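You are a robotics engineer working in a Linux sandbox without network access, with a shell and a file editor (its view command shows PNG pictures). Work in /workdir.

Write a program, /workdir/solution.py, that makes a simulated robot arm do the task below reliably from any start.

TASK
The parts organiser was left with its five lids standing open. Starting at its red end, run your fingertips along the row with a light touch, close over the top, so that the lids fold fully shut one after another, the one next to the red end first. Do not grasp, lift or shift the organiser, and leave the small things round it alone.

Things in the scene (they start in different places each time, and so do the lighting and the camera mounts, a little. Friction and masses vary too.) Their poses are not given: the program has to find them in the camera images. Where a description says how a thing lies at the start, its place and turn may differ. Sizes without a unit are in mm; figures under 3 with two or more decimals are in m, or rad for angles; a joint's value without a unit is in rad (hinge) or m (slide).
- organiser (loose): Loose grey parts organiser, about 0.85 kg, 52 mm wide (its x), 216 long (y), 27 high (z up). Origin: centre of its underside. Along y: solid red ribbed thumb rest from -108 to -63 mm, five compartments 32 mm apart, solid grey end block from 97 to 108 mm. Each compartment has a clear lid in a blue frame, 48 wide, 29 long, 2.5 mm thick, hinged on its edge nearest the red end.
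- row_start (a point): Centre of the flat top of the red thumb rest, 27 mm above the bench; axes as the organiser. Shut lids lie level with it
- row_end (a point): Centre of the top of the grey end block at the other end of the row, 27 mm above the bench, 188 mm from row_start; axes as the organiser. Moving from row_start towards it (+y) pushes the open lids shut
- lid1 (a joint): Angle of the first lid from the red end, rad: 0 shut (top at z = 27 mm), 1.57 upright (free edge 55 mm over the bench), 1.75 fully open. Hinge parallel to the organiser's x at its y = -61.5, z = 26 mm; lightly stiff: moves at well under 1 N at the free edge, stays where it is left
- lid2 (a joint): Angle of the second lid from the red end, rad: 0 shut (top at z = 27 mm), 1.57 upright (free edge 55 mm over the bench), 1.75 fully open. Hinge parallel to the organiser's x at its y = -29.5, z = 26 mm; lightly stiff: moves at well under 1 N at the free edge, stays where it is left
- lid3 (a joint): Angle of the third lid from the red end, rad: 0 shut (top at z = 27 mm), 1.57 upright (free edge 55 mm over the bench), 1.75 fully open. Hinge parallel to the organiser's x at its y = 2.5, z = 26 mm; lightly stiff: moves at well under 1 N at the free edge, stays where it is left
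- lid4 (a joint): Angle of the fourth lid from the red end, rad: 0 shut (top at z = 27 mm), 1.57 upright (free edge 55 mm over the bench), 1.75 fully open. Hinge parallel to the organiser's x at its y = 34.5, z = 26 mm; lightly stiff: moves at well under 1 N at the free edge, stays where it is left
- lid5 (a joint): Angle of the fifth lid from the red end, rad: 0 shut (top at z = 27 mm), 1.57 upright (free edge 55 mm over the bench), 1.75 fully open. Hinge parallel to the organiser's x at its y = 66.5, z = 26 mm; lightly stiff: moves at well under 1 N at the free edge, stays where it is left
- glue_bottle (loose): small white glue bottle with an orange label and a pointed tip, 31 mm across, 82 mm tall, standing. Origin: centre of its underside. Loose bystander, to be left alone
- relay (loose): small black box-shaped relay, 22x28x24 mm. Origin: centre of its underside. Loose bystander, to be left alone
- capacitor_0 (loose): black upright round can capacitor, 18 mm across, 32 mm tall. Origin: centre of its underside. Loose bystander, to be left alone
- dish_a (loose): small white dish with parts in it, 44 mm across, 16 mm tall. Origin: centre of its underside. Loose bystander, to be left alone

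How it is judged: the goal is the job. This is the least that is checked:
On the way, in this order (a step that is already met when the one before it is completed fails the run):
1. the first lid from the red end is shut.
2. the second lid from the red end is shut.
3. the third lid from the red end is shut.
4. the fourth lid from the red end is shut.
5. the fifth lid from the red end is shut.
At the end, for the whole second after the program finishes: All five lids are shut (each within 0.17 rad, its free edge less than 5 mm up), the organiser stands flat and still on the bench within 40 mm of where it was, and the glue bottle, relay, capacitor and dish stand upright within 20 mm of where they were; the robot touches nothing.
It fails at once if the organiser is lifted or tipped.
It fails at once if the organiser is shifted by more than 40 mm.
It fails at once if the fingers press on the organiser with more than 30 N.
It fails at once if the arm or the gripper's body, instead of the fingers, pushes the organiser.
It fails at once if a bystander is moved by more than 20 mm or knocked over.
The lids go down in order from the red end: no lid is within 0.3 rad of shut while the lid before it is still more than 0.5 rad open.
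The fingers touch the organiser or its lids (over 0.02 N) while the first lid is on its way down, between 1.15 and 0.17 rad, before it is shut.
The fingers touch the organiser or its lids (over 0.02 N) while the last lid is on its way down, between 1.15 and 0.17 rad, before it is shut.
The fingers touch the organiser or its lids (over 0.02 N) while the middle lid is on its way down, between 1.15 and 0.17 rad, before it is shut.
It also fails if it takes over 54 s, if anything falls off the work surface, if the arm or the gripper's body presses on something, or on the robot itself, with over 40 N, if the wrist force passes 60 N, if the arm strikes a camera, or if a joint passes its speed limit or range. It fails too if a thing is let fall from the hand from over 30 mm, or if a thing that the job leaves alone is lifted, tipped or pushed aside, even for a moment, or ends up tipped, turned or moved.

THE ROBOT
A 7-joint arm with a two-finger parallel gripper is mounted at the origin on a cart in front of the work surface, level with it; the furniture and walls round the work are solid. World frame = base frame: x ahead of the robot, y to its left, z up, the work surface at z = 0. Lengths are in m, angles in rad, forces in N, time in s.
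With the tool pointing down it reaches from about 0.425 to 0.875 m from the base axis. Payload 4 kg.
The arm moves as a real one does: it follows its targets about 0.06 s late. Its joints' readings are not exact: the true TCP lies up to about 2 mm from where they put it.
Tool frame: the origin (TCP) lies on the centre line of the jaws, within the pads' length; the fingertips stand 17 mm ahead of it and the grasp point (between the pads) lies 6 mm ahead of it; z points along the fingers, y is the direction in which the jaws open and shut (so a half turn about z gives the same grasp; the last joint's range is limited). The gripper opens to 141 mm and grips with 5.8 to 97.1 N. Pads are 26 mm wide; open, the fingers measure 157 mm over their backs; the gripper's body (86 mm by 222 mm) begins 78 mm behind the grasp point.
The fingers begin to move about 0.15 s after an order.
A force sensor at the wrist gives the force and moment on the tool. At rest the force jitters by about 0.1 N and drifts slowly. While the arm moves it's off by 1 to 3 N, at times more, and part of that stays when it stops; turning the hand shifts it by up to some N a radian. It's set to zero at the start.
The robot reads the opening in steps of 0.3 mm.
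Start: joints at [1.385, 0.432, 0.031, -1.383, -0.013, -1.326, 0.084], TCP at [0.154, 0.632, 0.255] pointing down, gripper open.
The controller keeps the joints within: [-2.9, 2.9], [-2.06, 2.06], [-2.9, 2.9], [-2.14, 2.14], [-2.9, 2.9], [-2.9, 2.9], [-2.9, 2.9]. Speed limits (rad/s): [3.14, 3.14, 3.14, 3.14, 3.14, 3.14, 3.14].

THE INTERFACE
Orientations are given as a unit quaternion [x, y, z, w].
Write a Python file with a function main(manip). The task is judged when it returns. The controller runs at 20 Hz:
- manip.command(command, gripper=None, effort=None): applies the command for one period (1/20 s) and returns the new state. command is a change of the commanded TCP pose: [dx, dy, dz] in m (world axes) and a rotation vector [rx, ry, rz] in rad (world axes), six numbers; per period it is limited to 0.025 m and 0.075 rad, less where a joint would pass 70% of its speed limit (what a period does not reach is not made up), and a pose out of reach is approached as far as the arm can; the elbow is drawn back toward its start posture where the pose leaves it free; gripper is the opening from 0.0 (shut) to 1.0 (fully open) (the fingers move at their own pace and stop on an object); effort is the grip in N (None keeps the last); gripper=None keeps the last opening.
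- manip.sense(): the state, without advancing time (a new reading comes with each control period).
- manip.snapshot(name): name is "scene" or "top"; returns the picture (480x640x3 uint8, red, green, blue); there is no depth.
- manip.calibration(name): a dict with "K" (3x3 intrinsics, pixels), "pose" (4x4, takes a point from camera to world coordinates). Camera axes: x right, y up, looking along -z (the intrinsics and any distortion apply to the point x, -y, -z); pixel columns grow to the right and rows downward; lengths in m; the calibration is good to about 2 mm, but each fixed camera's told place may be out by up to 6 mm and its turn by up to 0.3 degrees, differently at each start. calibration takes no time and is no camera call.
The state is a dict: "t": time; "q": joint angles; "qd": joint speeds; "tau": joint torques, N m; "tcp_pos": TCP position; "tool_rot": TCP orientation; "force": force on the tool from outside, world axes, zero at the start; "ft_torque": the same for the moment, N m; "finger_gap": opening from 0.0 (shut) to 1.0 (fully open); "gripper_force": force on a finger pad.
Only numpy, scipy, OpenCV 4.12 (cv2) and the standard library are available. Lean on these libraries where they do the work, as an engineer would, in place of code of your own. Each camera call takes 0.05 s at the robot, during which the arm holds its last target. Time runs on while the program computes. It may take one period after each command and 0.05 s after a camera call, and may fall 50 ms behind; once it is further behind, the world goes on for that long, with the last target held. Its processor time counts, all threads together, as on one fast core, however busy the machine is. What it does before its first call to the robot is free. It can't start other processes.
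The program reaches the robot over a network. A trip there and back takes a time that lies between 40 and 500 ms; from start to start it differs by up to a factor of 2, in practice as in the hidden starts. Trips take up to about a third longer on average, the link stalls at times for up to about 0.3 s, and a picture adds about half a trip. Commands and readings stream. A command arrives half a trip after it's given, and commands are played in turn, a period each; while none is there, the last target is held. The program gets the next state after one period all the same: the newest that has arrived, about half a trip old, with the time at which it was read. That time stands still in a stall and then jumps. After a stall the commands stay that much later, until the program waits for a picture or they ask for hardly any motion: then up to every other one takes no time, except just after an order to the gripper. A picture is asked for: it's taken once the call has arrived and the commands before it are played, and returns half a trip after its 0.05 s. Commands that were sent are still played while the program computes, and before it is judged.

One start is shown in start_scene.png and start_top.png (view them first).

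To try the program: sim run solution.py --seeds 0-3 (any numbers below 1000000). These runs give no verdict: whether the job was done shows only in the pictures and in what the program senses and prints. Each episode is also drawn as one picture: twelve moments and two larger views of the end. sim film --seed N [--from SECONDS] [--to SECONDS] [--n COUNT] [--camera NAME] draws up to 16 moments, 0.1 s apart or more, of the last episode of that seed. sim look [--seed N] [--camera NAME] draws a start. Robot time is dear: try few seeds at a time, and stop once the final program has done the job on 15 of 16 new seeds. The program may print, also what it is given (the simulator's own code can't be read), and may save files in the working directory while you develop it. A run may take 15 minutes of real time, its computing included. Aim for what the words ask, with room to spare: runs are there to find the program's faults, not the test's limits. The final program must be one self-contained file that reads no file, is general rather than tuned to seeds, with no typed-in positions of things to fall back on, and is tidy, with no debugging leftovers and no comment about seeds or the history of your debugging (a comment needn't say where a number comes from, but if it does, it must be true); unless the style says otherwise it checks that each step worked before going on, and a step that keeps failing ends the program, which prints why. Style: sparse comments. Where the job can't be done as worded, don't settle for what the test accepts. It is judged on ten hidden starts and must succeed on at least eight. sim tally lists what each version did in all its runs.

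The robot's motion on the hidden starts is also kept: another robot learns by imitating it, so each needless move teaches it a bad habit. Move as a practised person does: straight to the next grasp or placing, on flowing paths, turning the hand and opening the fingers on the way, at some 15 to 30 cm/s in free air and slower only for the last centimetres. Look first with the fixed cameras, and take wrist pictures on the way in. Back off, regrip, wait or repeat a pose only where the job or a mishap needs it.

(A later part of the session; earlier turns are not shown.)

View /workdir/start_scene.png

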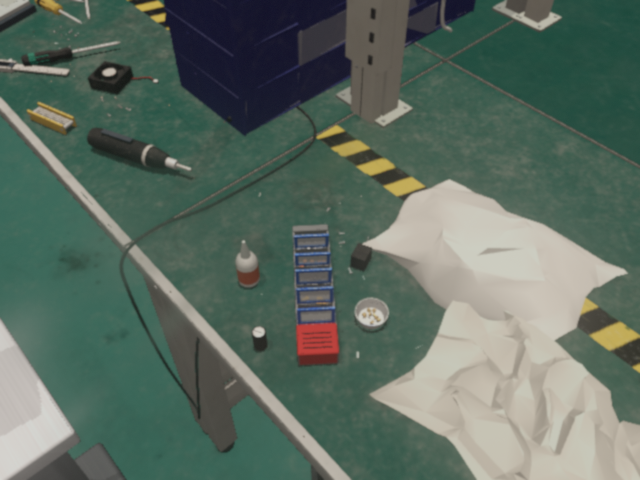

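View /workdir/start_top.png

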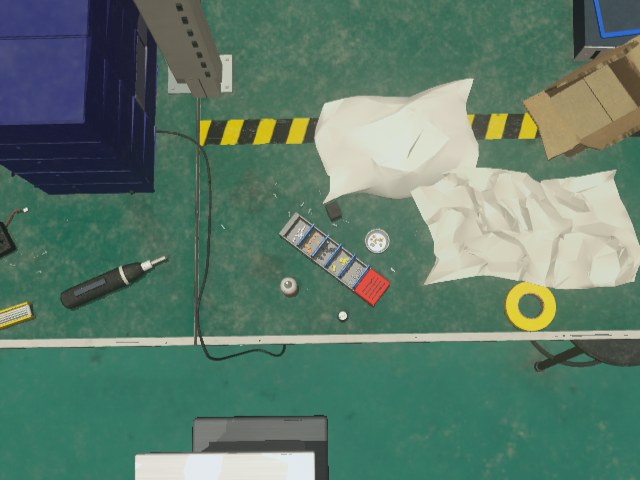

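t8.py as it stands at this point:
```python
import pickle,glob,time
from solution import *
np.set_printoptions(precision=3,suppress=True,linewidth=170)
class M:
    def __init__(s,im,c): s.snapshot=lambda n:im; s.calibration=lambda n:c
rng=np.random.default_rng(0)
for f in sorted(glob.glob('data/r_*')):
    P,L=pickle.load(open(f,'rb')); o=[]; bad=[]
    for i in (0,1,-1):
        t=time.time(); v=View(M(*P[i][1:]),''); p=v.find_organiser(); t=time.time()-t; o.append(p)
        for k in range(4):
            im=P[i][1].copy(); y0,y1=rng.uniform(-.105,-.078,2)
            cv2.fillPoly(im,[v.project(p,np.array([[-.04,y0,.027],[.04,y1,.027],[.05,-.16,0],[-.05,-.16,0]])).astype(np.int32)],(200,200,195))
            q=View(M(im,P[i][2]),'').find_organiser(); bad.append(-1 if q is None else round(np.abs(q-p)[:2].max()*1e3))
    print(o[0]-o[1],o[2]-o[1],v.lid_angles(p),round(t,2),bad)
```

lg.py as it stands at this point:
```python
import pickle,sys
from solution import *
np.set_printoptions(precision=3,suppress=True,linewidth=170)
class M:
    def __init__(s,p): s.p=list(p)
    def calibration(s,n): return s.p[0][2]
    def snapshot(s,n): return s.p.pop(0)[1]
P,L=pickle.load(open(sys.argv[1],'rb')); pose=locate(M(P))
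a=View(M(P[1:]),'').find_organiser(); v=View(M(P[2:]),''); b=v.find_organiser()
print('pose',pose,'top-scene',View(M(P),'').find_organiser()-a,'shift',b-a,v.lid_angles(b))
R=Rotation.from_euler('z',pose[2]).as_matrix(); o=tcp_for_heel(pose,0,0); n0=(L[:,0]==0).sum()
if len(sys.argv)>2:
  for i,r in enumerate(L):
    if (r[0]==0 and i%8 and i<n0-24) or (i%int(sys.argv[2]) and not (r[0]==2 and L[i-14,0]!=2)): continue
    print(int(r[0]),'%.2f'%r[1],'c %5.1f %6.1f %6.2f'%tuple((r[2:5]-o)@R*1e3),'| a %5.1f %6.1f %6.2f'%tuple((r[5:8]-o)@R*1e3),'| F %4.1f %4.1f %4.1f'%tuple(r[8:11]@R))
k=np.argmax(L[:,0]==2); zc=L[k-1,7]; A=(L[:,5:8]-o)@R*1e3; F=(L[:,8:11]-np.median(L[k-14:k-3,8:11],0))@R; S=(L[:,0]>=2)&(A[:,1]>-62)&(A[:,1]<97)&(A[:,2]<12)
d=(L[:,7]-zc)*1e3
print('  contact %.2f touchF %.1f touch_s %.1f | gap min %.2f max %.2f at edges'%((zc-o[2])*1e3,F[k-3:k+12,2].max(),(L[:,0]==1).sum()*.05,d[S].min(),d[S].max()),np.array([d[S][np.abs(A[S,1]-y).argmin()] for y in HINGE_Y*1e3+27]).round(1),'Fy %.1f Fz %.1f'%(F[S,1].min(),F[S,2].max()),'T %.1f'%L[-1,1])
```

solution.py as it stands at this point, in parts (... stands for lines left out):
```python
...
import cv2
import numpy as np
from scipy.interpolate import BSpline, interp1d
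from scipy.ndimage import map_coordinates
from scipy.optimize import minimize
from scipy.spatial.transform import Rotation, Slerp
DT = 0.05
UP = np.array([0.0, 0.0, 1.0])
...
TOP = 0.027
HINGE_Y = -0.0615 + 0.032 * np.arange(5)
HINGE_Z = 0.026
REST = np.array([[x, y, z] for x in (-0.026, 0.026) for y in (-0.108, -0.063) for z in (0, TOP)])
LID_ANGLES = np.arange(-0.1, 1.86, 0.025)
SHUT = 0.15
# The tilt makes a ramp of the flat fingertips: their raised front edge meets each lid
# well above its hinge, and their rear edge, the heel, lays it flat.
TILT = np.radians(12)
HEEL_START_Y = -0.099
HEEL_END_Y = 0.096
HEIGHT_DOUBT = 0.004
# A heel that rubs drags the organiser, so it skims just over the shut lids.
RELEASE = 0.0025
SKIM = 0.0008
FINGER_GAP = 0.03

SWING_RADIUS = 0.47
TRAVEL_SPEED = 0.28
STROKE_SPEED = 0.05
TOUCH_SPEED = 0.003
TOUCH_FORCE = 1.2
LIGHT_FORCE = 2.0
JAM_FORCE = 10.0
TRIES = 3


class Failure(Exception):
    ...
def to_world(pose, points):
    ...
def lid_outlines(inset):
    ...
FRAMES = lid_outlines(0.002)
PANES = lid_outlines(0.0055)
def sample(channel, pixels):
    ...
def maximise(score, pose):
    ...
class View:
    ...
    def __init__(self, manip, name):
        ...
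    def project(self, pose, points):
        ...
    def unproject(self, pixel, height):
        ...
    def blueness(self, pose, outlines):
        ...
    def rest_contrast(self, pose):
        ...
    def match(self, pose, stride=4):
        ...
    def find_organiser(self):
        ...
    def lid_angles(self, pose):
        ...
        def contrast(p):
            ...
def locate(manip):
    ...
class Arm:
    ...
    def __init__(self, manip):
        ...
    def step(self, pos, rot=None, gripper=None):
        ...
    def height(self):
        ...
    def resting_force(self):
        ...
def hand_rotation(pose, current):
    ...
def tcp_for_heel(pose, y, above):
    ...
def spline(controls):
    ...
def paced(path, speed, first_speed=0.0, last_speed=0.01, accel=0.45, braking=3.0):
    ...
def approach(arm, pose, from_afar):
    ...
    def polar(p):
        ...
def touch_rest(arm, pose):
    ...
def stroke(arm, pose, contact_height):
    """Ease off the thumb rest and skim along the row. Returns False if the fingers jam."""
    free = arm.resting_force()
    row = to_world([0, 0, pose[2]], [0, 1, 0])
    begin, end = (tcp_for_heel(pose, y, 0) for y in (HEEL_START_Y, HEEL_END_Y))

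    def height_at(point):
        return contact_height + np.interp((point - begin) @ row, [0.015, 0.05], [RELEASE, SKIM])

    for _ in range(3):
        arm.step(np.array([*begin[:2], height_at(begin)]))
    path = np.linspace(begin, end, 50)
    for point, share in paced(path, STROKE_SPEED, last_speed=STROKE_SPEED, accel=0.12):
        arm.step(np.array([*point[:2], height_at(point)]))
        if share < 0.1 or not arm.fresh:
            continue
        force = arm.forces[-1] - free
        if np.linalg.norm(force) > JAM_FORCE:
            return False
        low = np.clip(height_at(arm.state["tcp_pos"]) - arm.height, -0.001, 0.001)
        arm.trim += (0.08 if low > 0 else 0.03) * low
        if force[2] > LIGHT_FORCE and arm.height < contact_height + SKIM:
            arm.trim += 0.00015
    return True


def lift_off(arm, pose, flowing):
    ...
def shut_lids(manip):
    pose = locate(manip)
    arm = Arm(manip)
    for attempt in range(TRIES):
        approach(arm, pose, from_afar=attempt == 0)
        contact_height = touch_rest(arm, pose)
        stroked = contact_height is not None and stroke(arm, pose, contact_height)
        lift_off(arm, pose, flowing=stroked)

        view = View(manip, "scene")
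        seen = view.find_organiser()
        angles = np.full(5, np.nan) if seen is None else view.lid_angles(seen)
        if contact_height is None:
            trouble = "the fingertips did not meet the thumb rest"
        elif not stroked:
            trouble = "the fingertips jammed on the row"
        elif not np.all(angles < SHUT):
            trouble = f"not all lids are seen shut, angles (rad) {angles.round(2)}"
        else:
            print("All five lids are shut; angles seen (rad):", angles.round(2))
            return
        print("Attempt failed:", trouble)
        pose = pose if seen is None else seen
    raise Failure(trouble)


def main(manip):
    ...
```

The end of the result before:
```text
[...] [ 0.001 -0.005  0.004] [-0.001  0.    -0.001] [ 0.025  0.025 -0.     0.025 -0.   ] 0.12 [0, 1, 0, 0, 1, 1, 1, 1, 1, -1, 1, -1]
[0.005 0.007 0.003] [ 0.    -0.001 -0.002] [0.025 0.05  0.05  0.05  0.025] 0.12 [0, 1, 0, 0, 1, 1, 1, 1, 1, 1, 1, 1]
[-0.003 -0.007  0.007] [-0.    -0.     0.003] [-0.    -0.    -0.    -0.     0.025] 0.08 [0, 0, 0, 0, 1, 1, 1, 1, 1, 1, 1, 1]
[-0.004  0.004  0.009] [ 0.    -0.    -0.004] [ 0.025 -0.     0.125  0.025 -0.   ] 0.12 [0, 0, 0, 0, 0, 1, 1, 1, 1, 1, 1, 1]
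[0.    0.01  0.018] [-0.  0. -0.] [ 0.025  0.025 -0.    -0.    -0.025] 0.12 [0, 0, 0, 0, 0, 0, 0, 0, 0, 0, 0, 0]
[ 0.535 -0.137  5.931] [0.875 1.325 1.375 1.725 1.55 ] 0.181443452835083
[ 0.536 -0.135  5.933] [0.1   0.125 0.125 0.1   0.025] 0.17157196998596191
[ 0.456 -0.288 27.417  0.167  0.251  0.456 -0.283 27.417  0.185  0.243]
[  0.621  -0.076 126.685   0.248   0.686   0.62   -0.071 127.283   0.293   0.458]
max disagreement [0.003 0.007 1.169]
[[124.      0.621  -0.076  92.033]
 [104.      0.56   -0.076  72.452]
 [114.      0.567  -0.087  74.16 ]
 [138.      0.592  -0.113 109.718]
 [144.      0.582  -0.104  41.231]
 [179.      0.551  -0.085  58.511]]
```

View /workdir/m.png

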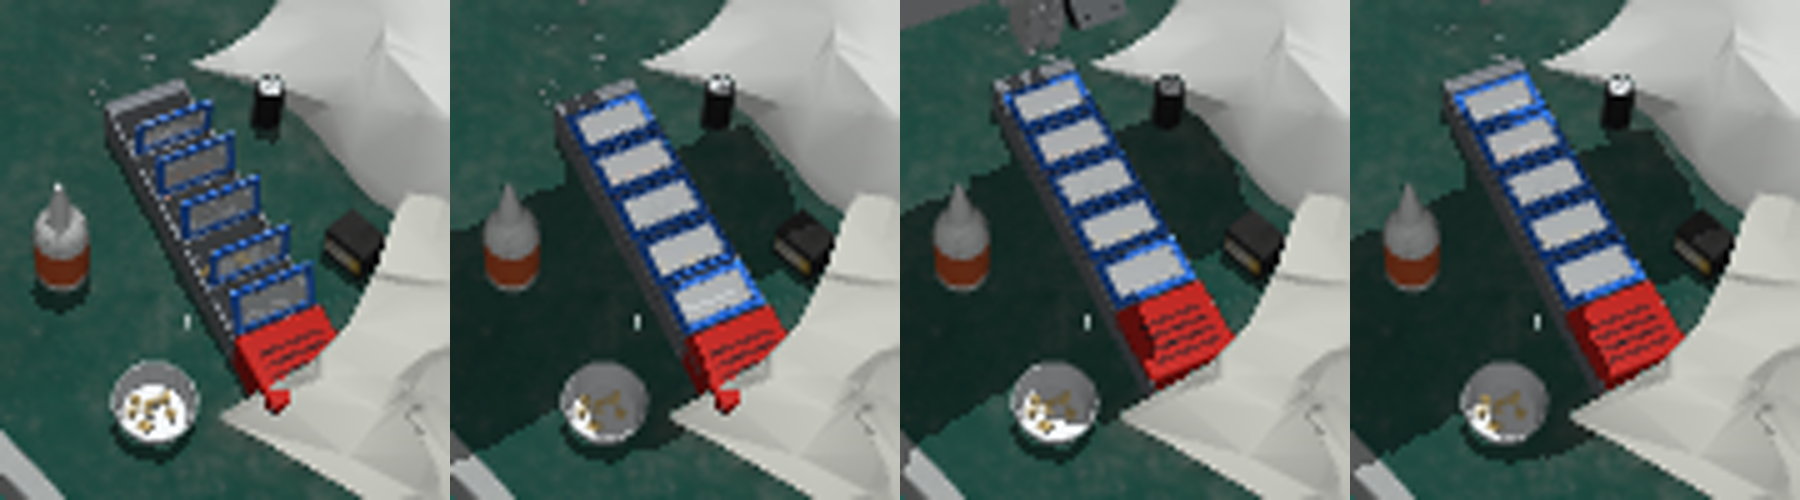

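```bash
cd /workdir; python3 - <<'E'
s=open('solution.py').read()
s=s.replace("yaw = ranked(np.radians(np.arange(0, 360, 5)), [np.zeros(3)])[0][2]","yaw = ranked(np.radians(np.arange(0, 360, 5)), [(0, y, 0) for y in (0, 0.006, 0.012)])[0][2]")
open('solution.py','w').write(s)
E
python3 t8.py | sed 's/.*\] 0\./0./'
(cat solution.py; cat <<'E'

_f = View.find_organiser
def f(self, n=[0]):
    n[0] += 1
    return None if n[0] == 3 else _f(self)
View.find_organiser = f
E
cat hook.py) > exp.py; sim run exp.py --seeds 2004 | tee out.txt; python3 - $(grep -o 'data/r_.*pkl' out.txt) <<'E'
import pickle,sys
from solution import *
class M:
    def __init__(s,p): s.p=list(p)
    def calibration(s,n): return s.p[0][2]
    def snapshot(s,n): return s.p.pop(0)[1]
P,L=pickle.load(open(sys.argv[1],'rb'))
for i in range(1,len(P)): print(View(M(P[i:]),'').find_organiser())
pose=locate(M(P)); R=Rotation.from_euler('z',pose[2]).as_matrix(); o=tcp_for_heel(pose,0,0); n0=np.where(L[:,0]==0)[0][-1]
for i,r in enumerate(L):
    if i>n0-10 and i%2==0: print(int(r[0]),'%.2f'%r[1],'c %5.1f %6.1f %6.2f'%tuple((r[2:5]-o)@R*1e3),'| a %5.1f %6.1f %6.2f'%tuple((r[5:8]-o)@R*1e3),'| F %4.1f %4.1f %4.1f'%tuple(r[8:11]@R))
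import cv2
T=[]
for s in (2000,2001,2002,2003,2005,2006,2007):
    f=cv2.imread(f'pics/film_21_{s}.png'); a,b=f[40:200,70:210],f[490:650,970:1110]
    T.append(cv2.resize(np.vstack([b,np.clip(cv2.absdiff(a,b).astype(int)*2,0,255).astype(np.uint8)]),None,fx=2,fy=2))
cv2.imwrite('m.png',np.hstack(T))
E
```

View /workdir/m.png

```text
0.15 [0, 0, 0, 0, 1, 1, 1, 1, 0, 0, 0, 0]
0.16 [2, -1, -1, 1, 0, 1, 0, 1, 0, 0, 0, 0]
0.15 [0, 0, 0, 0, 1, 1, 1, 1, 0, 1, 0, 1]
0.16 [0, 1, 0, 0, 1, 1, 1, 1, 1, 1, 1, -1]
0.15 [0, 1, 0, 0, 1, 1, 1, 1, 1, 1, 1, 1]
0.1 [0, 0, 0, 0, 1, 1, 1, 1, 1, 1, 1, 1]
0.15 [0, 0, 0, 0, 0, 1, 1, 1, 1, 1, 1, 1]
0.15 [0, 0, 0, 0, 0, 0, 0, 0, 0, 0, 0, 0]
seed 2004: ran (23.75 s, 0.48 s of it while the program computed)
  peaks (forces smoothed over 0.04 s; joint_speed as a share of its limit): {'wrist_N': 9.7, 'joint_speed': 0.29}
  printed:
    Attempt failed: not all lids are seen shut, angles (rad) [nan nan nan nan nan]
    All five lids are shut; angles seen (rad): [-0.   -0.   -0.   -0.   -0.03]
    data/r_1799215335.4576.pkl
seed 2004 drawn, picture: /workdir/pics/film_24_2004.png
1 run
[ 0.51633913 -0.29675865  5.95446862]
[ 0.5159723  -0.29669564  5.95390173]
[ 0.51604482 -0.29680269  5.95674597]
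0 14.85 c   0.0 -100.4   6.94 | a   2.0  -99.8  16.64 | F -0.3  0.1 -0.8
0 15.02 c   0.0  -99.9   5.87 | a   1.2  -99.2  10.96 | F -0.2  0.2 -0.4
0 15.12 c   0.0  -99.5   5.10 | a   1.0  -98.8   8.78 | F  0.0 -0.0 -0.6
0 15.19 c   0.0  -99.3   4.54 | a   0.8  -98.6   7.54 | F  0.0  0.0 -0.7
0 15.29 c   0.0  -99.1   4.14 | a   0.7  -98.5   6.31 | F -0.1 -0.0 -0.8
1 15.40 c   0.0  -99.0   3.85 | a   0.6  -98.3   5.35 | F  0.3  0.2 -0.4
1 15.48 c   0.0  -99.0   3.55 | a   0.5  -98.2   4.83 | F -0.0 -0.0 -0.3
1 15.60 c   0.0  -99.0   3.25 | a   0.5  -98.0   4.31 | F -0.0 -0.1 -0.5
1 15.72 c   0.0  -99.0   2.95 | a   0.5  -97.9   3.94 | F  0.2  0.1 -0.4
1 15.80 c   0.0  -99.0   2.65 | a   0.4  -97.9   3.68 | F  0.2 -0.1 -0.3
1 15.90 c   0.0  -99.0   2.35 | a   0.4  -97.9   3.37 | F -0.1 -0.0 -0.4
1 16.01 c   0.0  -99.0   2.05 | a   0.4  -97.9   3.04 | F  0.1 -0.3 -0.4
1 16.12 c   0.0  -99.0   1.75 | a   0.4  -97.8   2.71 | F -0.0  0.2 -0.1
1 16.22 c   0.0  -99.0   1.45 | a   0.4  -97.8   2.41 | F -0.0  0.3 -0.4
1 16.30 c   0.0  -99.0   1.15 | a   0.4  -97.8   2.16 | F -0.2  0.1 -0.4
1 16.42 c   0.0  -99.0   0.85 | a   0.4  -97.8   1.81 | F  0.0 -0.2 -0.2
1 16.51 c   0.0  -99.0   0.55 | a   0.5  -97.8   1.68 | F  0.1  0.1  1.1
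2 16.61 c  -0.0  -99.0   4.18 | a   0.5  -97.8   1.58 | F -0.7  0.3  2.7
2 16.69 c  -0.0  -98.7   4.18 | a   0.5  -97.8   1.53 | F -0.5  0.1  3.8
2 16.80 c  -0.0  -97.2   4.18 | a   0.4  -97.8   1.46 | F -0.5  0.2  5.5
2 16.89 c  -0.0  -94.5   4.18 | a   0.4  -97.8   1.48 | F -0.2  0.3  4.7
2 16.98 c  -0.0  -90.6   4.18 | a   0.4  -97.8   1.47 | F  0.1 -0.2  5.1
2 17.07 c   0.0  -85.7   4.18 | a   0.4  -97.8   1.50 | F  0.3 -0.4  3.8
2 17.19 c  -0.0  -80.7   4.02 | a  -0.6  -97.4   1.76 | F  0.9 -0.3  0.1
2 17.30 c   0.0  -75.7   3.77 | a  -2.7  -95.5   2.19 | F -0.7 -1.1 -0.7
2 17.41 c  -0.0  -70.7   3.53 | a  -1.2  -88.1   3.02 | F  0.3 -0.0 -0.3
2 17.52 c  -0.0  -65.7   3.29 | a  -0.0  -80.7   3.56 | F  0.8  0.0 -0.3
2 17.59 c  -0.0  -60.7   3.04 | a   0.6  -75.6   3.63 | F  0.4 -0.2 -0.3
2 17.71 c   0.0  -55.7   2.80 | a   1.3  -67.9   3.73 | F  0.8  1.0 -0.6
2 17.82 c  -0.0  -50.7   2.56 | a   0.9  -63.9   3.71 | F  0.1 -0.2 -0.5
2 17.88 c  -0.0  -45.7   2.48 | a   0.7  -61.5   3.63 | F -0.1  0.6 -0.7
2 18.01 c  -0.0  -40.7   2.48 | a   0.3  -56.4   3.37 | F  0.6 -0.9  0.0
2 18.09 c  -0.0  -35.7   2.48 | a   0.2  -52.8   3.16 | F  0.2 -0.3 -0.4
2 18.19 c   0.0  -30.7   2.48 | a   0.1  -48.2   2.91 | F  0.2 -0.0 -0.8
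2 18.31 c  -0.0  -25.7   2.48 | a   0.1  -42.6   2.87 | F -0.4 -0.4 -0.6
2 18.40 c  -0.0  -20.7   2.48 | a   0.2  -38.0   2.86 | F -0.5  0.5 -0.3
2 18.51 c  -0.0  -15.7   2.48 | a   0.3  -32.4   2.83 | F  0.2 -0.1 -0.3
2 18.60 c  -0.0  -10.7   2.48 | a   0.4  -27.4   2.80 | F -0.1  0.4 -0.8
2 18.70 c  -0.0   -5.7   2.48 | a   0.4  -22.2   2.78 | F -0.0 -0.2 -0.6
2 18.78 c   0.0   -0.7   2.48 | a   0.4  -17.9   2.76 | F  0.8  0.9 -0.2
2 18.91 c  -0.0    4.3   2.48 | a   0.5  -11.6   2.73 | F -0.1  0.6 -0.3
2 19.02 c  -0.0    9.3   2.48 | a   0.5   -6.1   2.70 | F  0.2 -0.0 -0.6
2 19.07 c  -0.0   14.3   2.48 | a   0.5   -3.2   2.69 | F  0.4  0.4 -0.4
2 19.15 c  -0.0   19.3   2.48 | a   0.4    0.5   2.68 | F  0.4  0.3 -0.2
2 19.30 c  -0.0   24.3   2.48 | a   0.4    8.0   2.66 | F -0.4 -0.1 -0.2
2 19.42 c  -0.0   29.3   2.48 | a   0.4   13.8   2.64 | F  0.2  0.6 -0.9
2 19.50 c  -0.0   34.3   2.48 | a   0.4   18.0   2.63 | F  0.7  0.6 -0.3
2 19.61 c  -0.0   39.3   2.48 | a   0.4   23.4   2.61 | F -0.1  0.1 -0.2
2 19.72 c  -0.0   44.3   2.48 | a   0.4   28.8   2.60 | F -0.7 -0.2  0.4
2 19.82 c  -0.0   49.3   2.48 | a   0.4   33.8   2.59 | F  0.5 -0.5 -0.3
2 19.92 c  -0.0   54.3   2.48 | a   0.4   38.8   2.58 | F  0.1 -0.3 -0.9
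2 19.97 c  -0.0   59.3   2.48 | a   0.4   41.3   2.57 | F  0.1  0.3 -0.2
2 20.09 c  -0.0   64.3   2.48 | a   0.4   47.6   2.56 | F -0.4 -0.2 -0.2
2 20.17 c  -0.0   69.3   2.48 | a   0.4   51.3   2.56 | F -0.4 -0.4  0.1
2 20.31 c  -0.0   74.3   2.48 | a   0.4   58.4   2.55 | F  0.6  0.3 -1.2
2 20.42 c  -0.0   79.3   2.48 | a   0.4   63.8   2.54 | F  0.1  0.3 -0.2
2 20.49 c  -0.0   84.3   2.48 | a   0.4   67.6   2.54 | F  0.1 -0.1 -0.1
2 20.56 c  -0.0   89.3   2.48 | a   0.4   70.9   2.53 | F  0.0  0.1  0.1
2 20.72 c  -0.0   94.3   2.48 | a   0.4   78.8   2.53 | F  0.2  0.1 -0.3
3 20.77 c  -0.0   99.0   3.47 | a   0.4   81.3   2.52 | F -0.1  0.3 -0.9
3 20.92 c  -0.0  102.6   9.63 | a   0.4   88.8   2.52 | F  0.1 -0.0 -0.3
3 20.99 c  -0.0  104.7  21.20 | a   0.4   92.6   2.51 | F  0.2 -0.4 -0.6
3 21.12 c   0.0  105.6  37.44 | a   0.3   98.7   2.72 | F  0.1 -0.3 -1.0
3 21.18 c  -0.0  105.9  55.16 | a   0.8  101.8   4.52 | F  0.5  0.3 -1.5
3 21.32 c   0.0  106.0  68.95 | a  -2.1  107.9  14.97 | F -0.0  0.6 -1.6
3 21.42 c  -0.0  106.0  77.72 | a  -1.2  111.2  30.27 | F  0.8 -0.4 -1.6
3 21.51 c  -0.0  106.0  81.57 | a  -0.5  111.0  47.04 | F -0.0 -0.3 -0.7
3 21.62 c  -0.0  106.0  82.48 | a   0.0  110.7  64.65 | F  0.7 -0.7  0.4
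```

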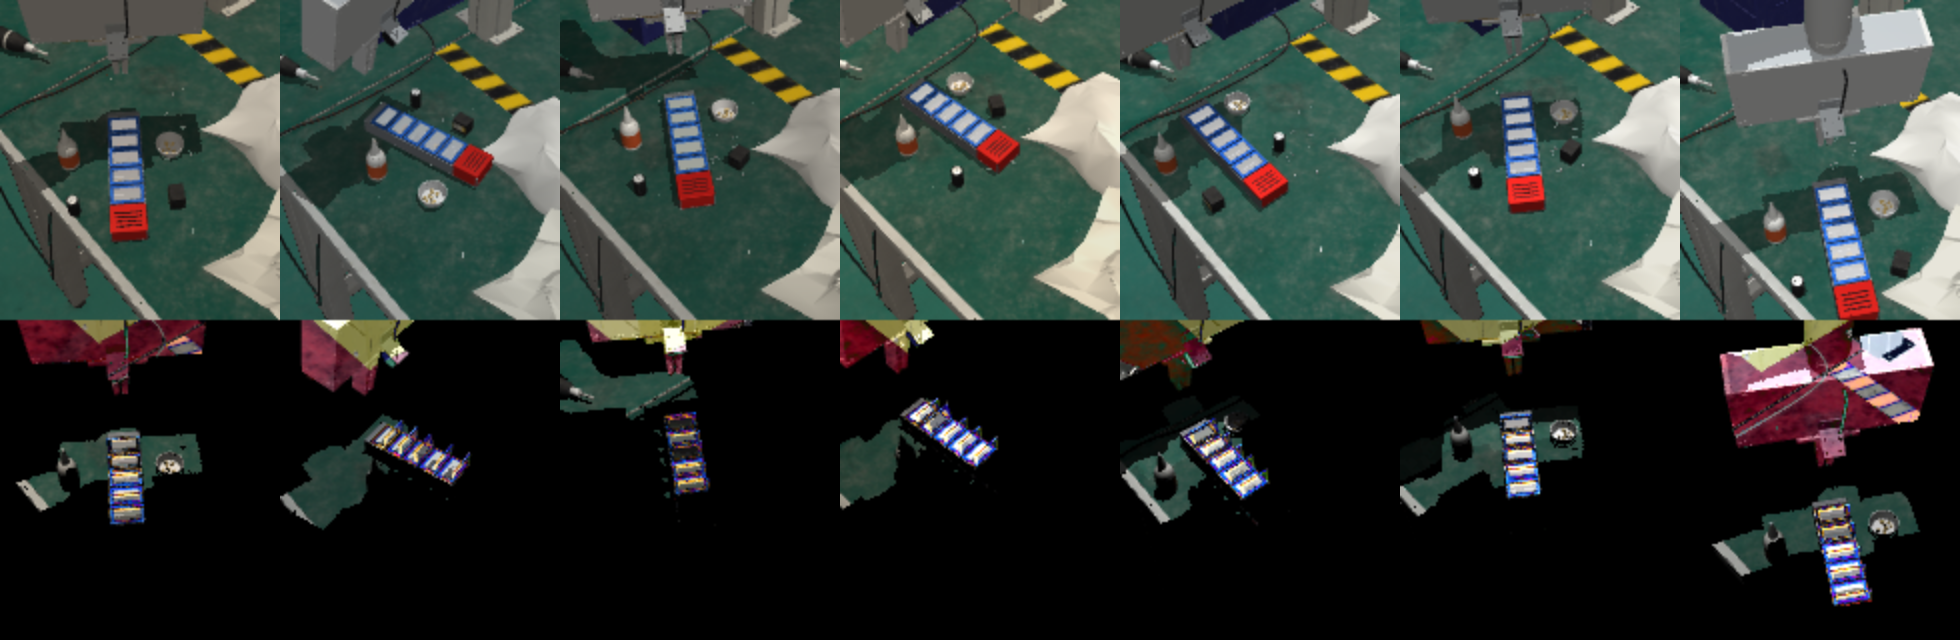

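```bash
cd /workdir; python3 - <<'E'
s=open('solution.py').read()
def rep(a,b):
    global s
    assert s.count(a)==1,a
    s=s.replace(a,b)
rep("RELEASE = 0.0025","RELEASE = 0.003")
rep("TOUCH_SPEED = 0.003","TOUCH_SPEED = 0.0025")
rep("""    for _ in range(3):
        arm.step(np.array([*begin[:2], height_at(begin)]))
""","""    for tick in range(40):
        arm.step(np.array([*begin[:2], height_at(begin)]))
        if tick >= 3 and arm.forces[-1][2] - free[2] < TOUCH_FORCE:
            break
    else:
        return False

""")
rep("[0.015, 0.05], [RELEASE, SKIM]","[0.01, 0.045], [RELEASE, SKIM]")
rep("""        angles = np.full(5, np.nan) if seen is None else view.lid_angles(seen)
""","""        pose = pose if seen is None else seen
        angles = view.lid_angles(pose)
""")
rep("""        print("Attempt failed:", trouble)
        pose = pose if seen is None else seen
""","""        print("Attempt failed:", trouble)
""")
open('solution.py','w').write(s)
E
(cat solution.py; cat hook.py) > exp.py; sim run exp.py --seeds 2004,2001,144 | tee out.txt; n=4; for f in $(grep -o 'data/r_.*pkl' out.txt); do python3 lg.py $f $n | grep -v '^[03]'; n=; done
```

```text
seed 2004: ran (16.14 s, 0.52 s of it while the program computed)
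  peaks (forces smoothed over 0.04 s; joint_speed as a share of its limit): {'wrist_N': 9.7, 'joint_speed': 0.29}
  printed:
    All five lids are shut; angles seen (rad): [ 0.02  0.02 -0.   -0.   -0.03]
    data/r_1799215380.6002.pkl
seed 2001: ran (14.86 s, 0.56 s of it while the program computed)
  peaks (forces smoothed over 0.04 s; joint_speed as a share of its limit): {'wrist_N': 9.08, 'joint_speed': 0.32}
  printed:
    All five lids are shut; angles seen (rad): [-0.05 -0.03 -0.    0.02  0.05]
    data/r_1799215380.9001.pkl
seed 144: ran (14.73 s, 0.61 s of it while the program computed)
  peaks (forces smoothed over 0.04 s; joint_speed as a share of its limit): {'wrist_N': 7.83, 'joint_speed': 0.23}
  printed:
    All five lids are shut; angles seen (rad): [-0.    0.02  0.05  0.05  0.02]
    data/r_1799215381.4032.pkl
seed 144 drawn, picture: /workdir/pics/film_27_144.png
seed 2001 drawn, picture: /workdir/pics/film_27_2001.png
seed 2004 drawn, picture: /workdir/pics/film_27_2004.png
3 run
pose [ 0.517 -0.292 -0.32 ] top-scene [0.    0.01  0.018] shift [-0.    -0.     0.002] [ 0.025  0.025 -0.    -0.    -0.025]
1 6.85 c   0.0  -99.0   4.00 | a   1.2  -97.2   6.29 | F  0.3 -0.3 -0.5
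1 7.09 c   0.0  -99.0   3.50 | a  -0.3  -98.5   2.46 | F  0.2  0.3 -0.2
1 7.29 c   0.0  -99.0   3.12 | a  -0.4  -98.6   1.81 | F -0.2  0.4 -0.4
1 7.52 c   0.0  -99.0   2.62 | a   0.2  -98.1   2.70 | F -0.2  0.3 -0.3
1 7.70 c   0.0  -99.0   2.12 | a   0.4  -97.9   2.62 | F -0.1  0.0 -0.4
1 7.87 c   0.0  -99.0   1.62 | a   0.4  -97.8   2.42 | F  0.1 -0.0 -0.3
1 8.12 c   0.0  -99.0   1.12 | a   0.4  -97.8   1.81 | F  0.0  0.1 -0.4
2 8.30 c  -0.0  -99.0   4.62 | a   0.5  -97.8   1.59 | F -0.4  0.5  1.4
2 8.35 c  -0.0  -99.0   4.62 | a   0.5  -97.8   1.56 | F -0.9  0.4  2.1
2 8.40 c  -0.0  -99.0   4.62 | a   0.5  -97.8   1.52 | F -0.8  0.3  2.7
2 8.47 c  -0.0  -99.0   4.62 | a   0.5  -97.8   1.48 | F -0.7  0.3  3.5
2 8.52 c  -0.0  -99.0   4.62 | a   0.5  -97.8   1.46 | F -0.4  0.4  4.3
2 8.54 c  -0.0  -99.0   4.62 | a   0.5  -97.8   1.44 | F -0.5  0.3  4.7
2 8.59 c  -0.0  -99.0   4.62 | a   0.4  -97.8   1.42 | F -0.2  0.1  5.3
2 8.65 c  -0.0  -99.0   4.62 | a   0.4  -97.8   1.39 | F -0.5  0.5  6.2
2 8.71 c  -0.0  -99.0   4.62 | a   0.4  -97.8   1.38 | F -0.3  0.3  6.5
2 8.76 c  -0.0  -99.0   4.62 | a   0.4  -97.8   1.37 | F -0.6  0.2  6.6
2 8.77 c  -0.0  -99.0   4.62 | a   0.4  -97.8   1.39 | F -0.4  0.5  5.8
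2 8.80 c  -0.0  -99.0   4.62 | a   0.5  -97.9   1.72 | F -1.2  1.1 -1.1
2 8.90 c  -0.0  -98.7   4.62 | a   1.2  -98.4   3.70 | F -0.4  0.4 -0.4
2 8.95 c  -0.0  -98.1   4.62 | a   1.0  -98.2   3.54 | F  0.0  0.5 -0.6
2 9.09 c  -0.0  -94.5   4.62 | a   0.7  -98.0   3.57 | F -0.4 -0.2 -0.6
2 9.31 c   0.0  -85.7   4.41 | a   0.5  -97.9   3.86 | F  0.3  0.1 -0.2
2 9.51 c   0.0  -75.7   3.78 | a  -0.3  -97.1   4.02 | F  0.3  0.0 -0.3
2 9.68 c  -0.0  -65.7   3.15 | a  -1.4  -95.5   4.02 | F -0.5 -1.1 -0.2
2 9.88 c   0.0  -55.7   2.52 | a  -0.1  -83.0   3.71 | F  0.7  0.2 -0.8
2 10.08 c  -0.0  -45.7   2.42 | a   0.3  -72.4   3.19 | F -0.0 -0.5  0.9
2 10.32 c  -0.0  -35.7   2.42 | a   0.5  -60.0   2.63 | F -0.2 -0.5 -0.5
2 10.49 c  -0.0  -25.7   2.42 | a   0.5  -52.1   2.39 | F -0.1 -1.0  0.4
2 10.70 c  -0.0  -15.7   2.42 | a  -0.1  -42.6   2.39 | F -0.0 -0.1 -0.4
2 10.90 c  -0.0   -5.7   2.42 | a   0.6  -29.9   2.49 | F -0.4 -0.2 -0.8
2 11.12 c  -0.0    4.3   2.42 | a   0.6  -20.1   2.61 | F  0.5 -0.2 -0.0
2 11.30 c  -0.0   14.3   2.42 | a   0.0  -12.9   2.50 | F  0.1 -0.8 -0.3
2 11.52 c  -0.0   24.3   2.42 | a   0.6    0.9   2.51 | F -0.0 -0.2 -0.6
2 11.71 c  -0.0   34.3   2.42 | a   0.6   10.0   2.57 | F  0.3 -0.3  0.2
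2 11.88 c  -0.0   44.3   2.42 | a   0.3   16.1   2.51 | F  0.0 -0.9 -0.6
2 12.08 c  -0.0   54.3   2.42 | a   0.5   28.6   2.51 | F  0.2 -0.3  0.0
2 12.29 c  -0.0   64.3   2.42 | a   0.5   39.6   2.46 | F -0.4 -0.0 -0.0
2 12.45 c  -0.0   74.3   2.42 | a   0.5   44.4   2.61 | F -0.4 -1.6  1.0
2 12.71 c  -0.0   84.3   2.42 | a   0.4   60.0   2.44 | F  1.0 -0.6  0.4
2 12.91 c  -0.0   94.3   2.42 | a   0.5   70.5   2.42 | F  0.1 -0.3  0.2
  contact 1.62 touchF 7.0 touch_s 1.4 | gap min 0.76 max 1.01 at edges [0.9 0.9 0.9 0.8 0.8] Fy -2.0 Fz 1.4 T 13.8
pose [ 0.559 -0.118  0.3  ] top-scene [-0.003  0.003 -0.003] shift [-0.001 -0.     0.005] [-0.05  -0.025 -0.     0.025  0.05 ]
  contact 1.56 touchF 6.1 touch_s 1.3 | gap min 0.69 max 1.19 at edges [0.7 0.8 0.8 0.7 0.8] Fy -1.9 Fz 0.8 T 12.7
pose [ 0.58  -0.098 -0.853] top-scene [-0.015 -0.006  0.004] shift [-0.    -0.001 -0.006] [-0.     0.025  0.05   0.05   0.025]
  contact 1.28 touchF 7.9 touch_s 1.5 | gap min 0.15 max 1.14 at edges [0.5 0.9 0.9 0.9 0.8] Fy -2.3 Fz 1.1 T 12.7
```

```bash
cd /workdir; sim run solution.py --seeds 3000-3015 | tee out.txt | grep -v drawn; python3 - <<'E'
import cv2,numpy as np,re
T=[]
for p in re.findall(r'/workdir/pics/\S+png',open('out.txt').read()):
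    f=cv2.imread(p); a,b=f[50:205,85:215],f[500:655,985:1115]
    T.append(cv2.resize(np.hstack([b,np.clip(cv2.absdiff(a,b).astype(int)*2,0,255).astype(np.uint8)]),None,fx=1.9,fy=1.9,interpolation=cv2.INTER_CUBIC))
print(len(T))
while len(T)%4: T.append(T[0]*0)
cv2.imwrite('m.png',np.vstack([np.hstack(T[i:i+4]) for i in range(0,len(T),4)]))
E
```

View /workdir/m.png

```text
seed 3000: ran (14.4 s, 0.42 s of it while the program computed)
  peaks (forces smoothed over 0.04 s; joint_speed as a share of its limit): {'wrist_N': 8.18, 'joint_speed': 0.26}
  printed:
    All five lids are shut; angles seen (rad): [-0.    0.02  0.02  0.02 -0.  ]
seed 3001: ran (14.31 s, 0.43 s of it while the program computed)
  peaks (forces smoothed over 0.04 s; joint_speed as a share of its limit): {'wrist_N': 4.43, 'joint_speed': 0.25}
  printed:
    All five lids are shut; angles seen (rad): [-0.    0.02  0.05  0.05  0.02]
seed 3002: ran (14.57 s, 0.42 s of it while the program computed)
  peaks (forces smoothed over 0.04 s; joint_speed as a share of its limit): {'wrist_N': 9.76, 'joint_speed': 0.26}
  printed:
    All five lids are shut; angles seen (rad): [-0.    0.02  0.05  0.05  0.02]
seed 3003: ran (15.47 s, 0.43 s of it while the program computed)
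  peaks (forces smoothed over 0.04 s; joint_speed as a share of its limit): {'wrist_N': 7.07, 'joint_speed': 0.23}
  printed:
    All five lids are shut; angles seen (rad): [-0.   -0.   -0.03  0.02 -0.03]
seed 3004: ran (15.22 s, 0.42 s of it while the program computed)
  peaks (forces smoothed over 0.04 s; joint_speed as a share of its limit): {'wrist_N': 9.33, 'joint_speed': 0.27}
  printed:
    All five lids are shut; angles seen (rad): [-0.03 -0.   -0.   -0.   -0.  ]
seed 3005: ran (14.91 s, 0.3 s of it while the program computed)
  peaks (forces smoothed over 0.04 s; joint_speed as a share of its limit): {'wrist_N': 5.77, 'joint_speed': 0.29}
  printed:
    All five lids are shut; angles seen (rad): [-0.   -0.03 -0.05 -0.05 -0.05]
seed 3006: ran (14.86 s, 0.28 s of it while the program computed)
  peaks (forces smoothed over 0.04 s; joint_speed as a share of its limit): {'wrist_N': 6.27, 'joint_speed': 0.23}
  printed:
    All five lids are shut; angles seen (rad): [-0.    0.02  0.02  0.05  0.02]
seed 3007: ran (14.58 s, 0.42 s of it while the program computed)
  peaks (forces smoothed over 0.04 s; joint_speed as a share of its limit): {'wrist_N': 4.23, 'joint_speed': 0.26}
  printed:
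    All five lids are shut; angles seen (rad): [-0.03 -0.   -0.    0.02 -0.  ]
seed 3008: ran (15.02 s, 0.28 s of it while the program computed)
  peaks (forces smoothed over 0.04 s; joint_speed as a share of its limit): {'wrist_N': 5.42, 'joint_speed': 0.28}
  printed:
    All five lids are shut; angles seen (rad): [-0.03 -0.    0.02  0.02  0.05]
seed 3009: ran (14.32 s, 0.4 s of it while the program computed)
  peaks (forces smoothed over 0.04 s; joint_speed as a share of its limit): {'wrist_N': 4.53, 'joint_speed': 0.24}
  printed:
    All five lids are shut; angles seen (rad): [0.02 0.02 0.1  0.07 0.02]
seed 3010: ran (14.63 s, 0.42 s of it while the program computed)
  peaks (forces smoothed over 0.04 s; joint_speed as a share of its limit): {'wrist_N': 7.39, 'joint_speed': 0.23}
  printed:
    All five lids are shut; angles seen (rad): [-0.03 -0.    0.02  0.02 -0.  ]
seed 3011: ran (14.88 s, 0.3 s of it while the program computed)
  peaks (forces smoothed over 0.04 s; joint_speed as a share of its limit): {'wrist_N': 8.3, 'joint_speed': 0.27}
  printed:
    All five lids are shut; angles seen (rad): [-0.03 -0.    0.02  0.05  0.02]
seed 3012: ran (15.23 s, 0.4 s of it while the program computed)
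  peaks (forces smoothed over 0.04 s; joint_speed as a share of its limit): {'wrist_N': 4.85, 'joint_speed': 0.22}
  printed:
    All five lids are shut; angles seen (rad): [-0.03 -0.   -0.   -0.    0.02]
seed 3013: ran (14.74 s, 0.4 s of it while the program computed)
  peaks (forces smoothed over 0.04 s; joint_speed as a share of its limit): {'wrist_N': 4.69, 'joint_speed': 0.23}
  printed:
    All five lids are shut; angles seen (rad): [-0.05 -0.05 -0.05 -0.05 -0.08]
seed 3014: ran (14.32 s, 0.42 s of it while the program computed)
  peaks (forces smoothed over 0.04 s; joint_speed as a share of its limit): {'wrist_N': 4.62, 'joint_speed': 0.33}
  printed:
    All five lids are shut; angles seen (rad): [-0.03 -0.   -0.   -0.   -0.  ]
seed 3015: ran (14.47 s, 0.41 s of it while the program computed)
  peaks (forces smoothed over 0.04 s; joint_speed as a share of its limit): {'wrist_N': 4.97, 'joint_speed': 0.23}
  printed:
    All five lids are shut; angles seen (rad): [ 0.02  0.05  0.1   0.05 -0.  ]
16 run
16
```

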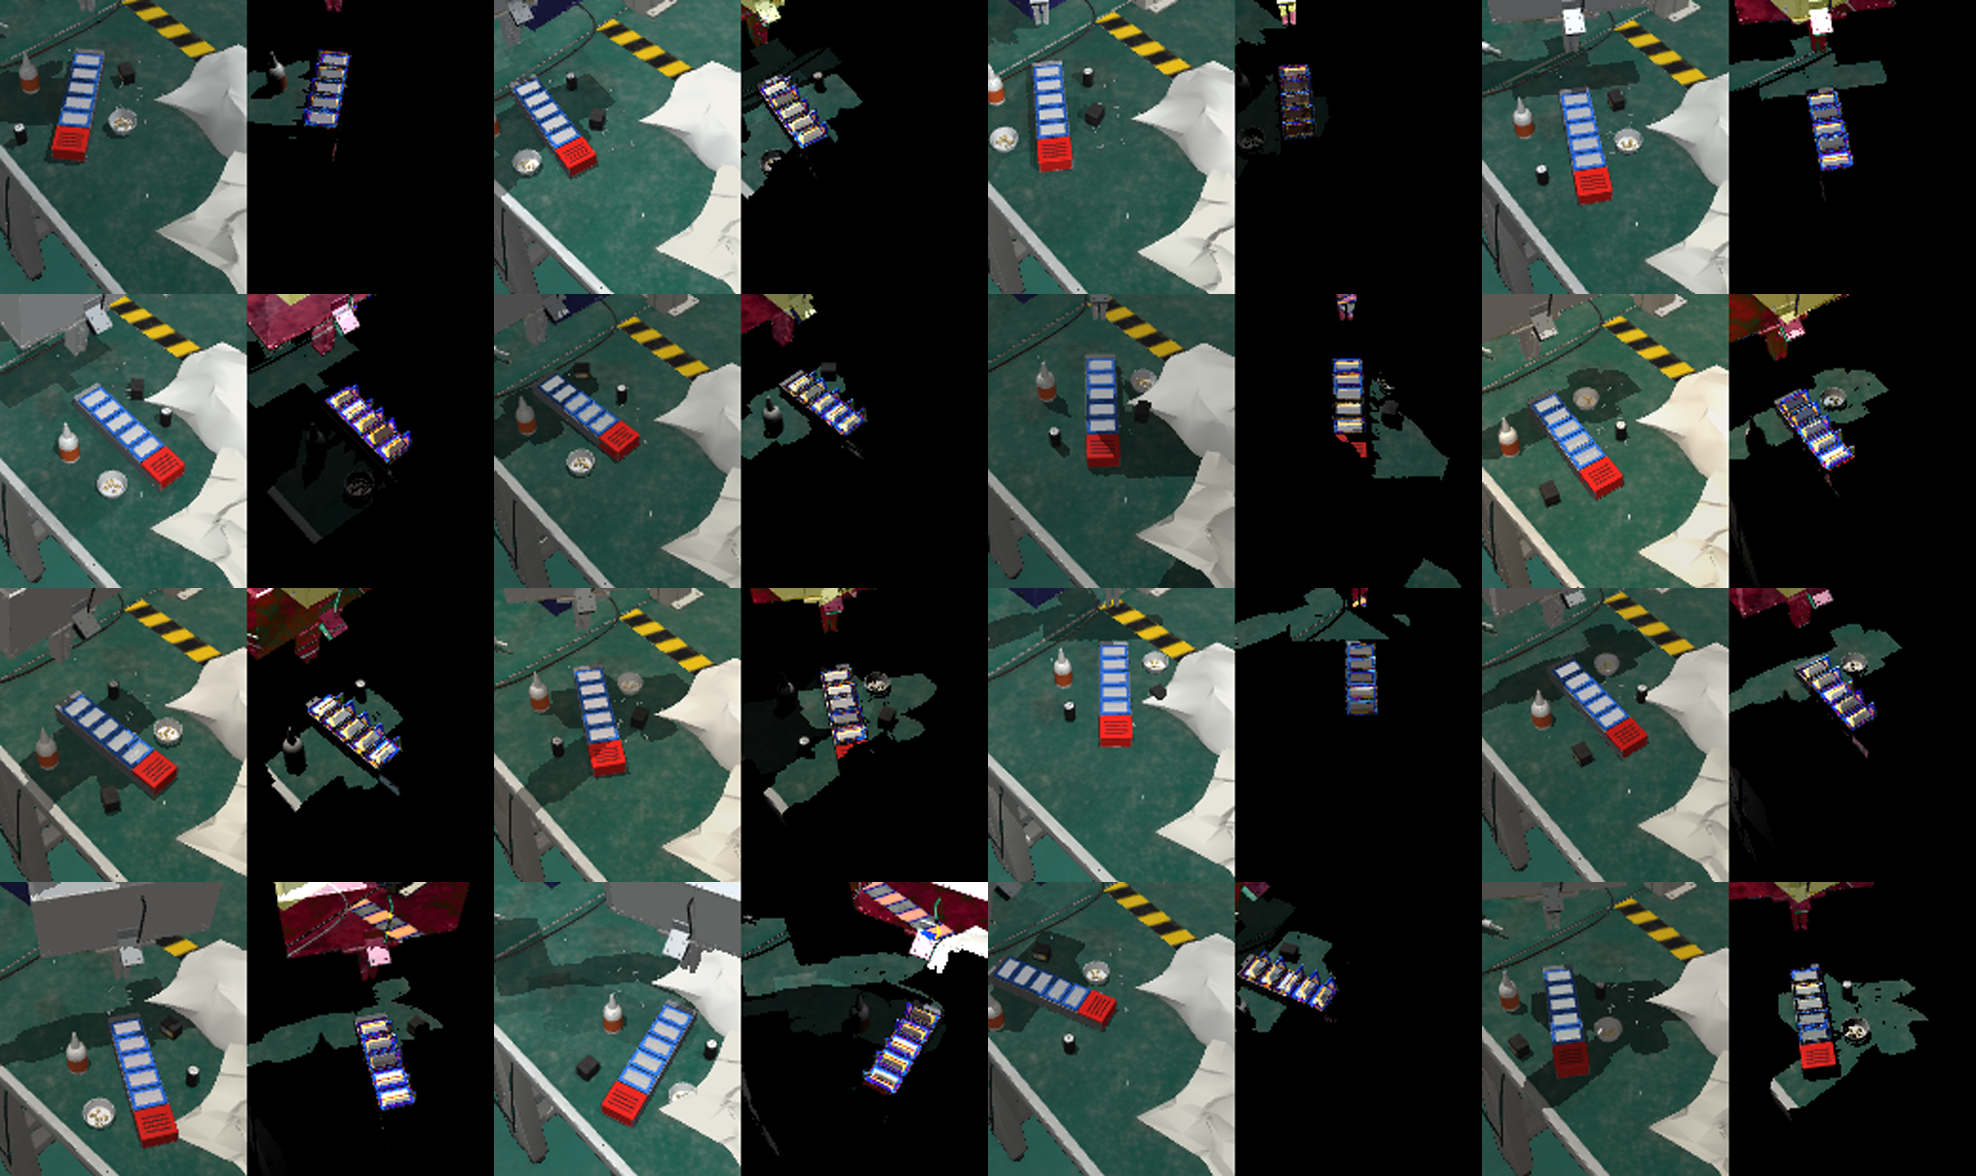

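```bash
cd /workdir; python3 - <<'E'
import cv2,numpy as np,re
T=[]
for p in re.findall(r'/workdir/pics/\S+_(?:3001|3002|3014|3015).png',open('out.txt').read()):
    f=cv2.imread(p); a,b=f[60:170,55:165],f[510:620,955:1065]
    T.append(cv2.resize(np.vstack([a,b]),None,fx=3.5,fy=3.5,interpolation=cv2.INTER_CUBIC))
cv2.imwrite('m.png',np.hstack(T))
E
sim tally solution.py | tail -30
```

View /workdir/m.png

```text
version 1, cap.py: 4 runs, on seeds 1-4; peak wrist force 1 N, highest fall 0 mm, largest shift of a thing to be left alone 0 mm
version 2, exp.py: 1 runs, on seeds 3; peak wrist force 22 N, highest fall 0 mm, largest shift of a thing to be left alone 2 mm
version 3, exp.py: 2 runs, on seeds 124,138; peak wrist force 40 N, highest fall 0 mm, largest shift of a thing to be left alone 0 mm
version 4, exp.py: 2 runs, on seeds 124,138; peak wrist force 5 N, highest fall 0 mm, largest shift of a thing to be left alone 33 mm
version 5, exp.py: 3 runs, on seeds 3,119,124; peak wrist force 8 N, highest fall 0 mm, largest shift of a thing to be left alone 0 mm
version 6, exp.py: 1 runs, on seeds 135; peak wrist force 6 N, highest fall 0 mm, largest shift of a thing to be left alone 0 mm
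version 7, solution.py: 8 runs, on seeds 2000-2007; peak wrist force 11 N, highest fall 0 mm, largest shift of a thing to be left alone 18 mm
version 8, exp.py: 2 runs, on seeds 2000,2004; peak wrist force 11 N, highest fall 0 mm, largest shift of a thing to be left alone 0 mm
version 9, exp.py: 1 runs, on seeds 2004; peak wrist force 10 N, highest fall 0 mm, largest shift of a thing to be left alone 0 mm
version 10, exp.py: 3 runs, on seeds 144,2001,2004; peak wrist force 10 N, highest fall 0 mm, largest shift of a thing to be left alone 0 mm
version 11, solution.py as it stands: 16 runs, on seeds 3000-3015; peak wrist force 10 N, highest fall 0 mm, largest shift of a thing to be left alone 0 mm
```

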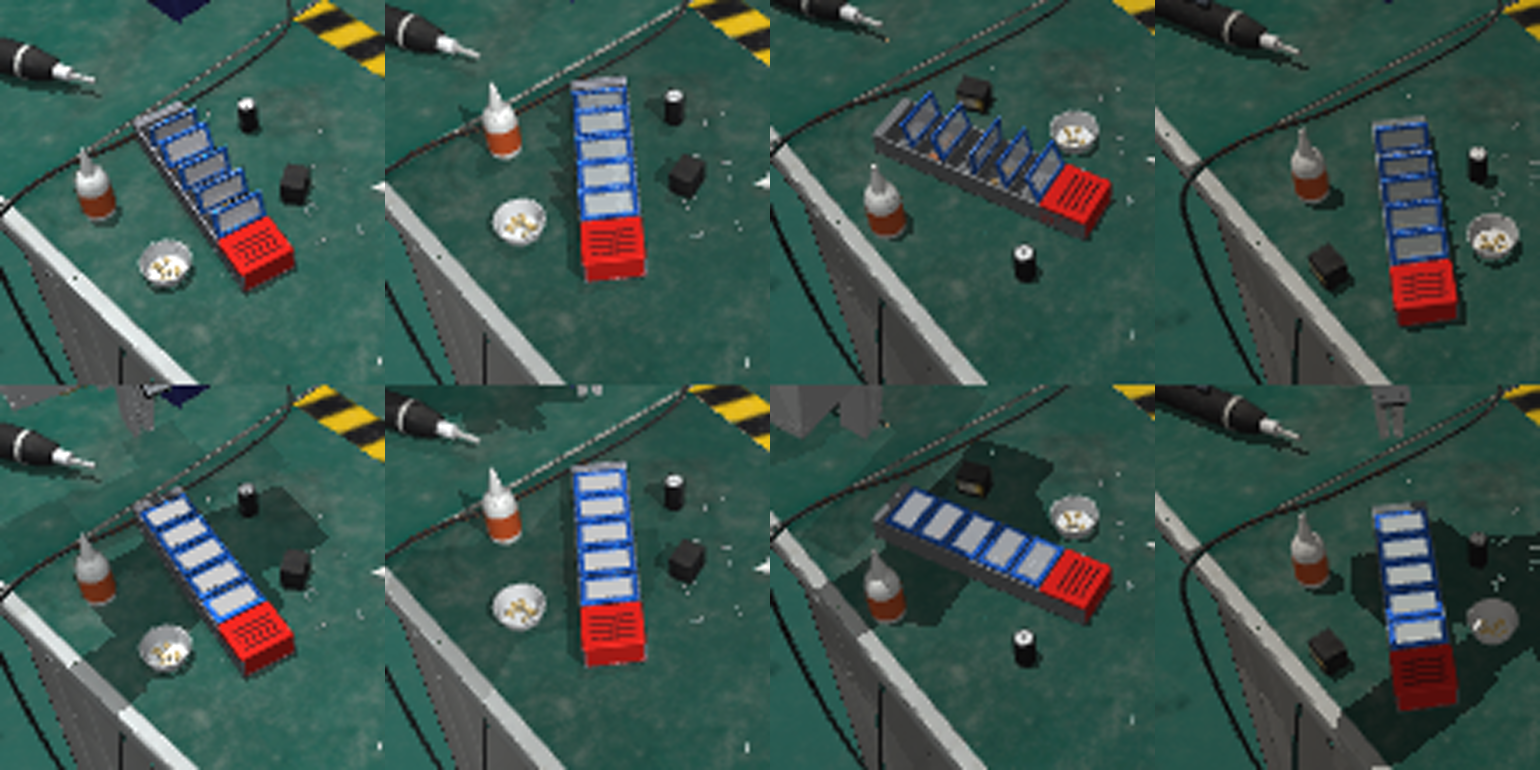

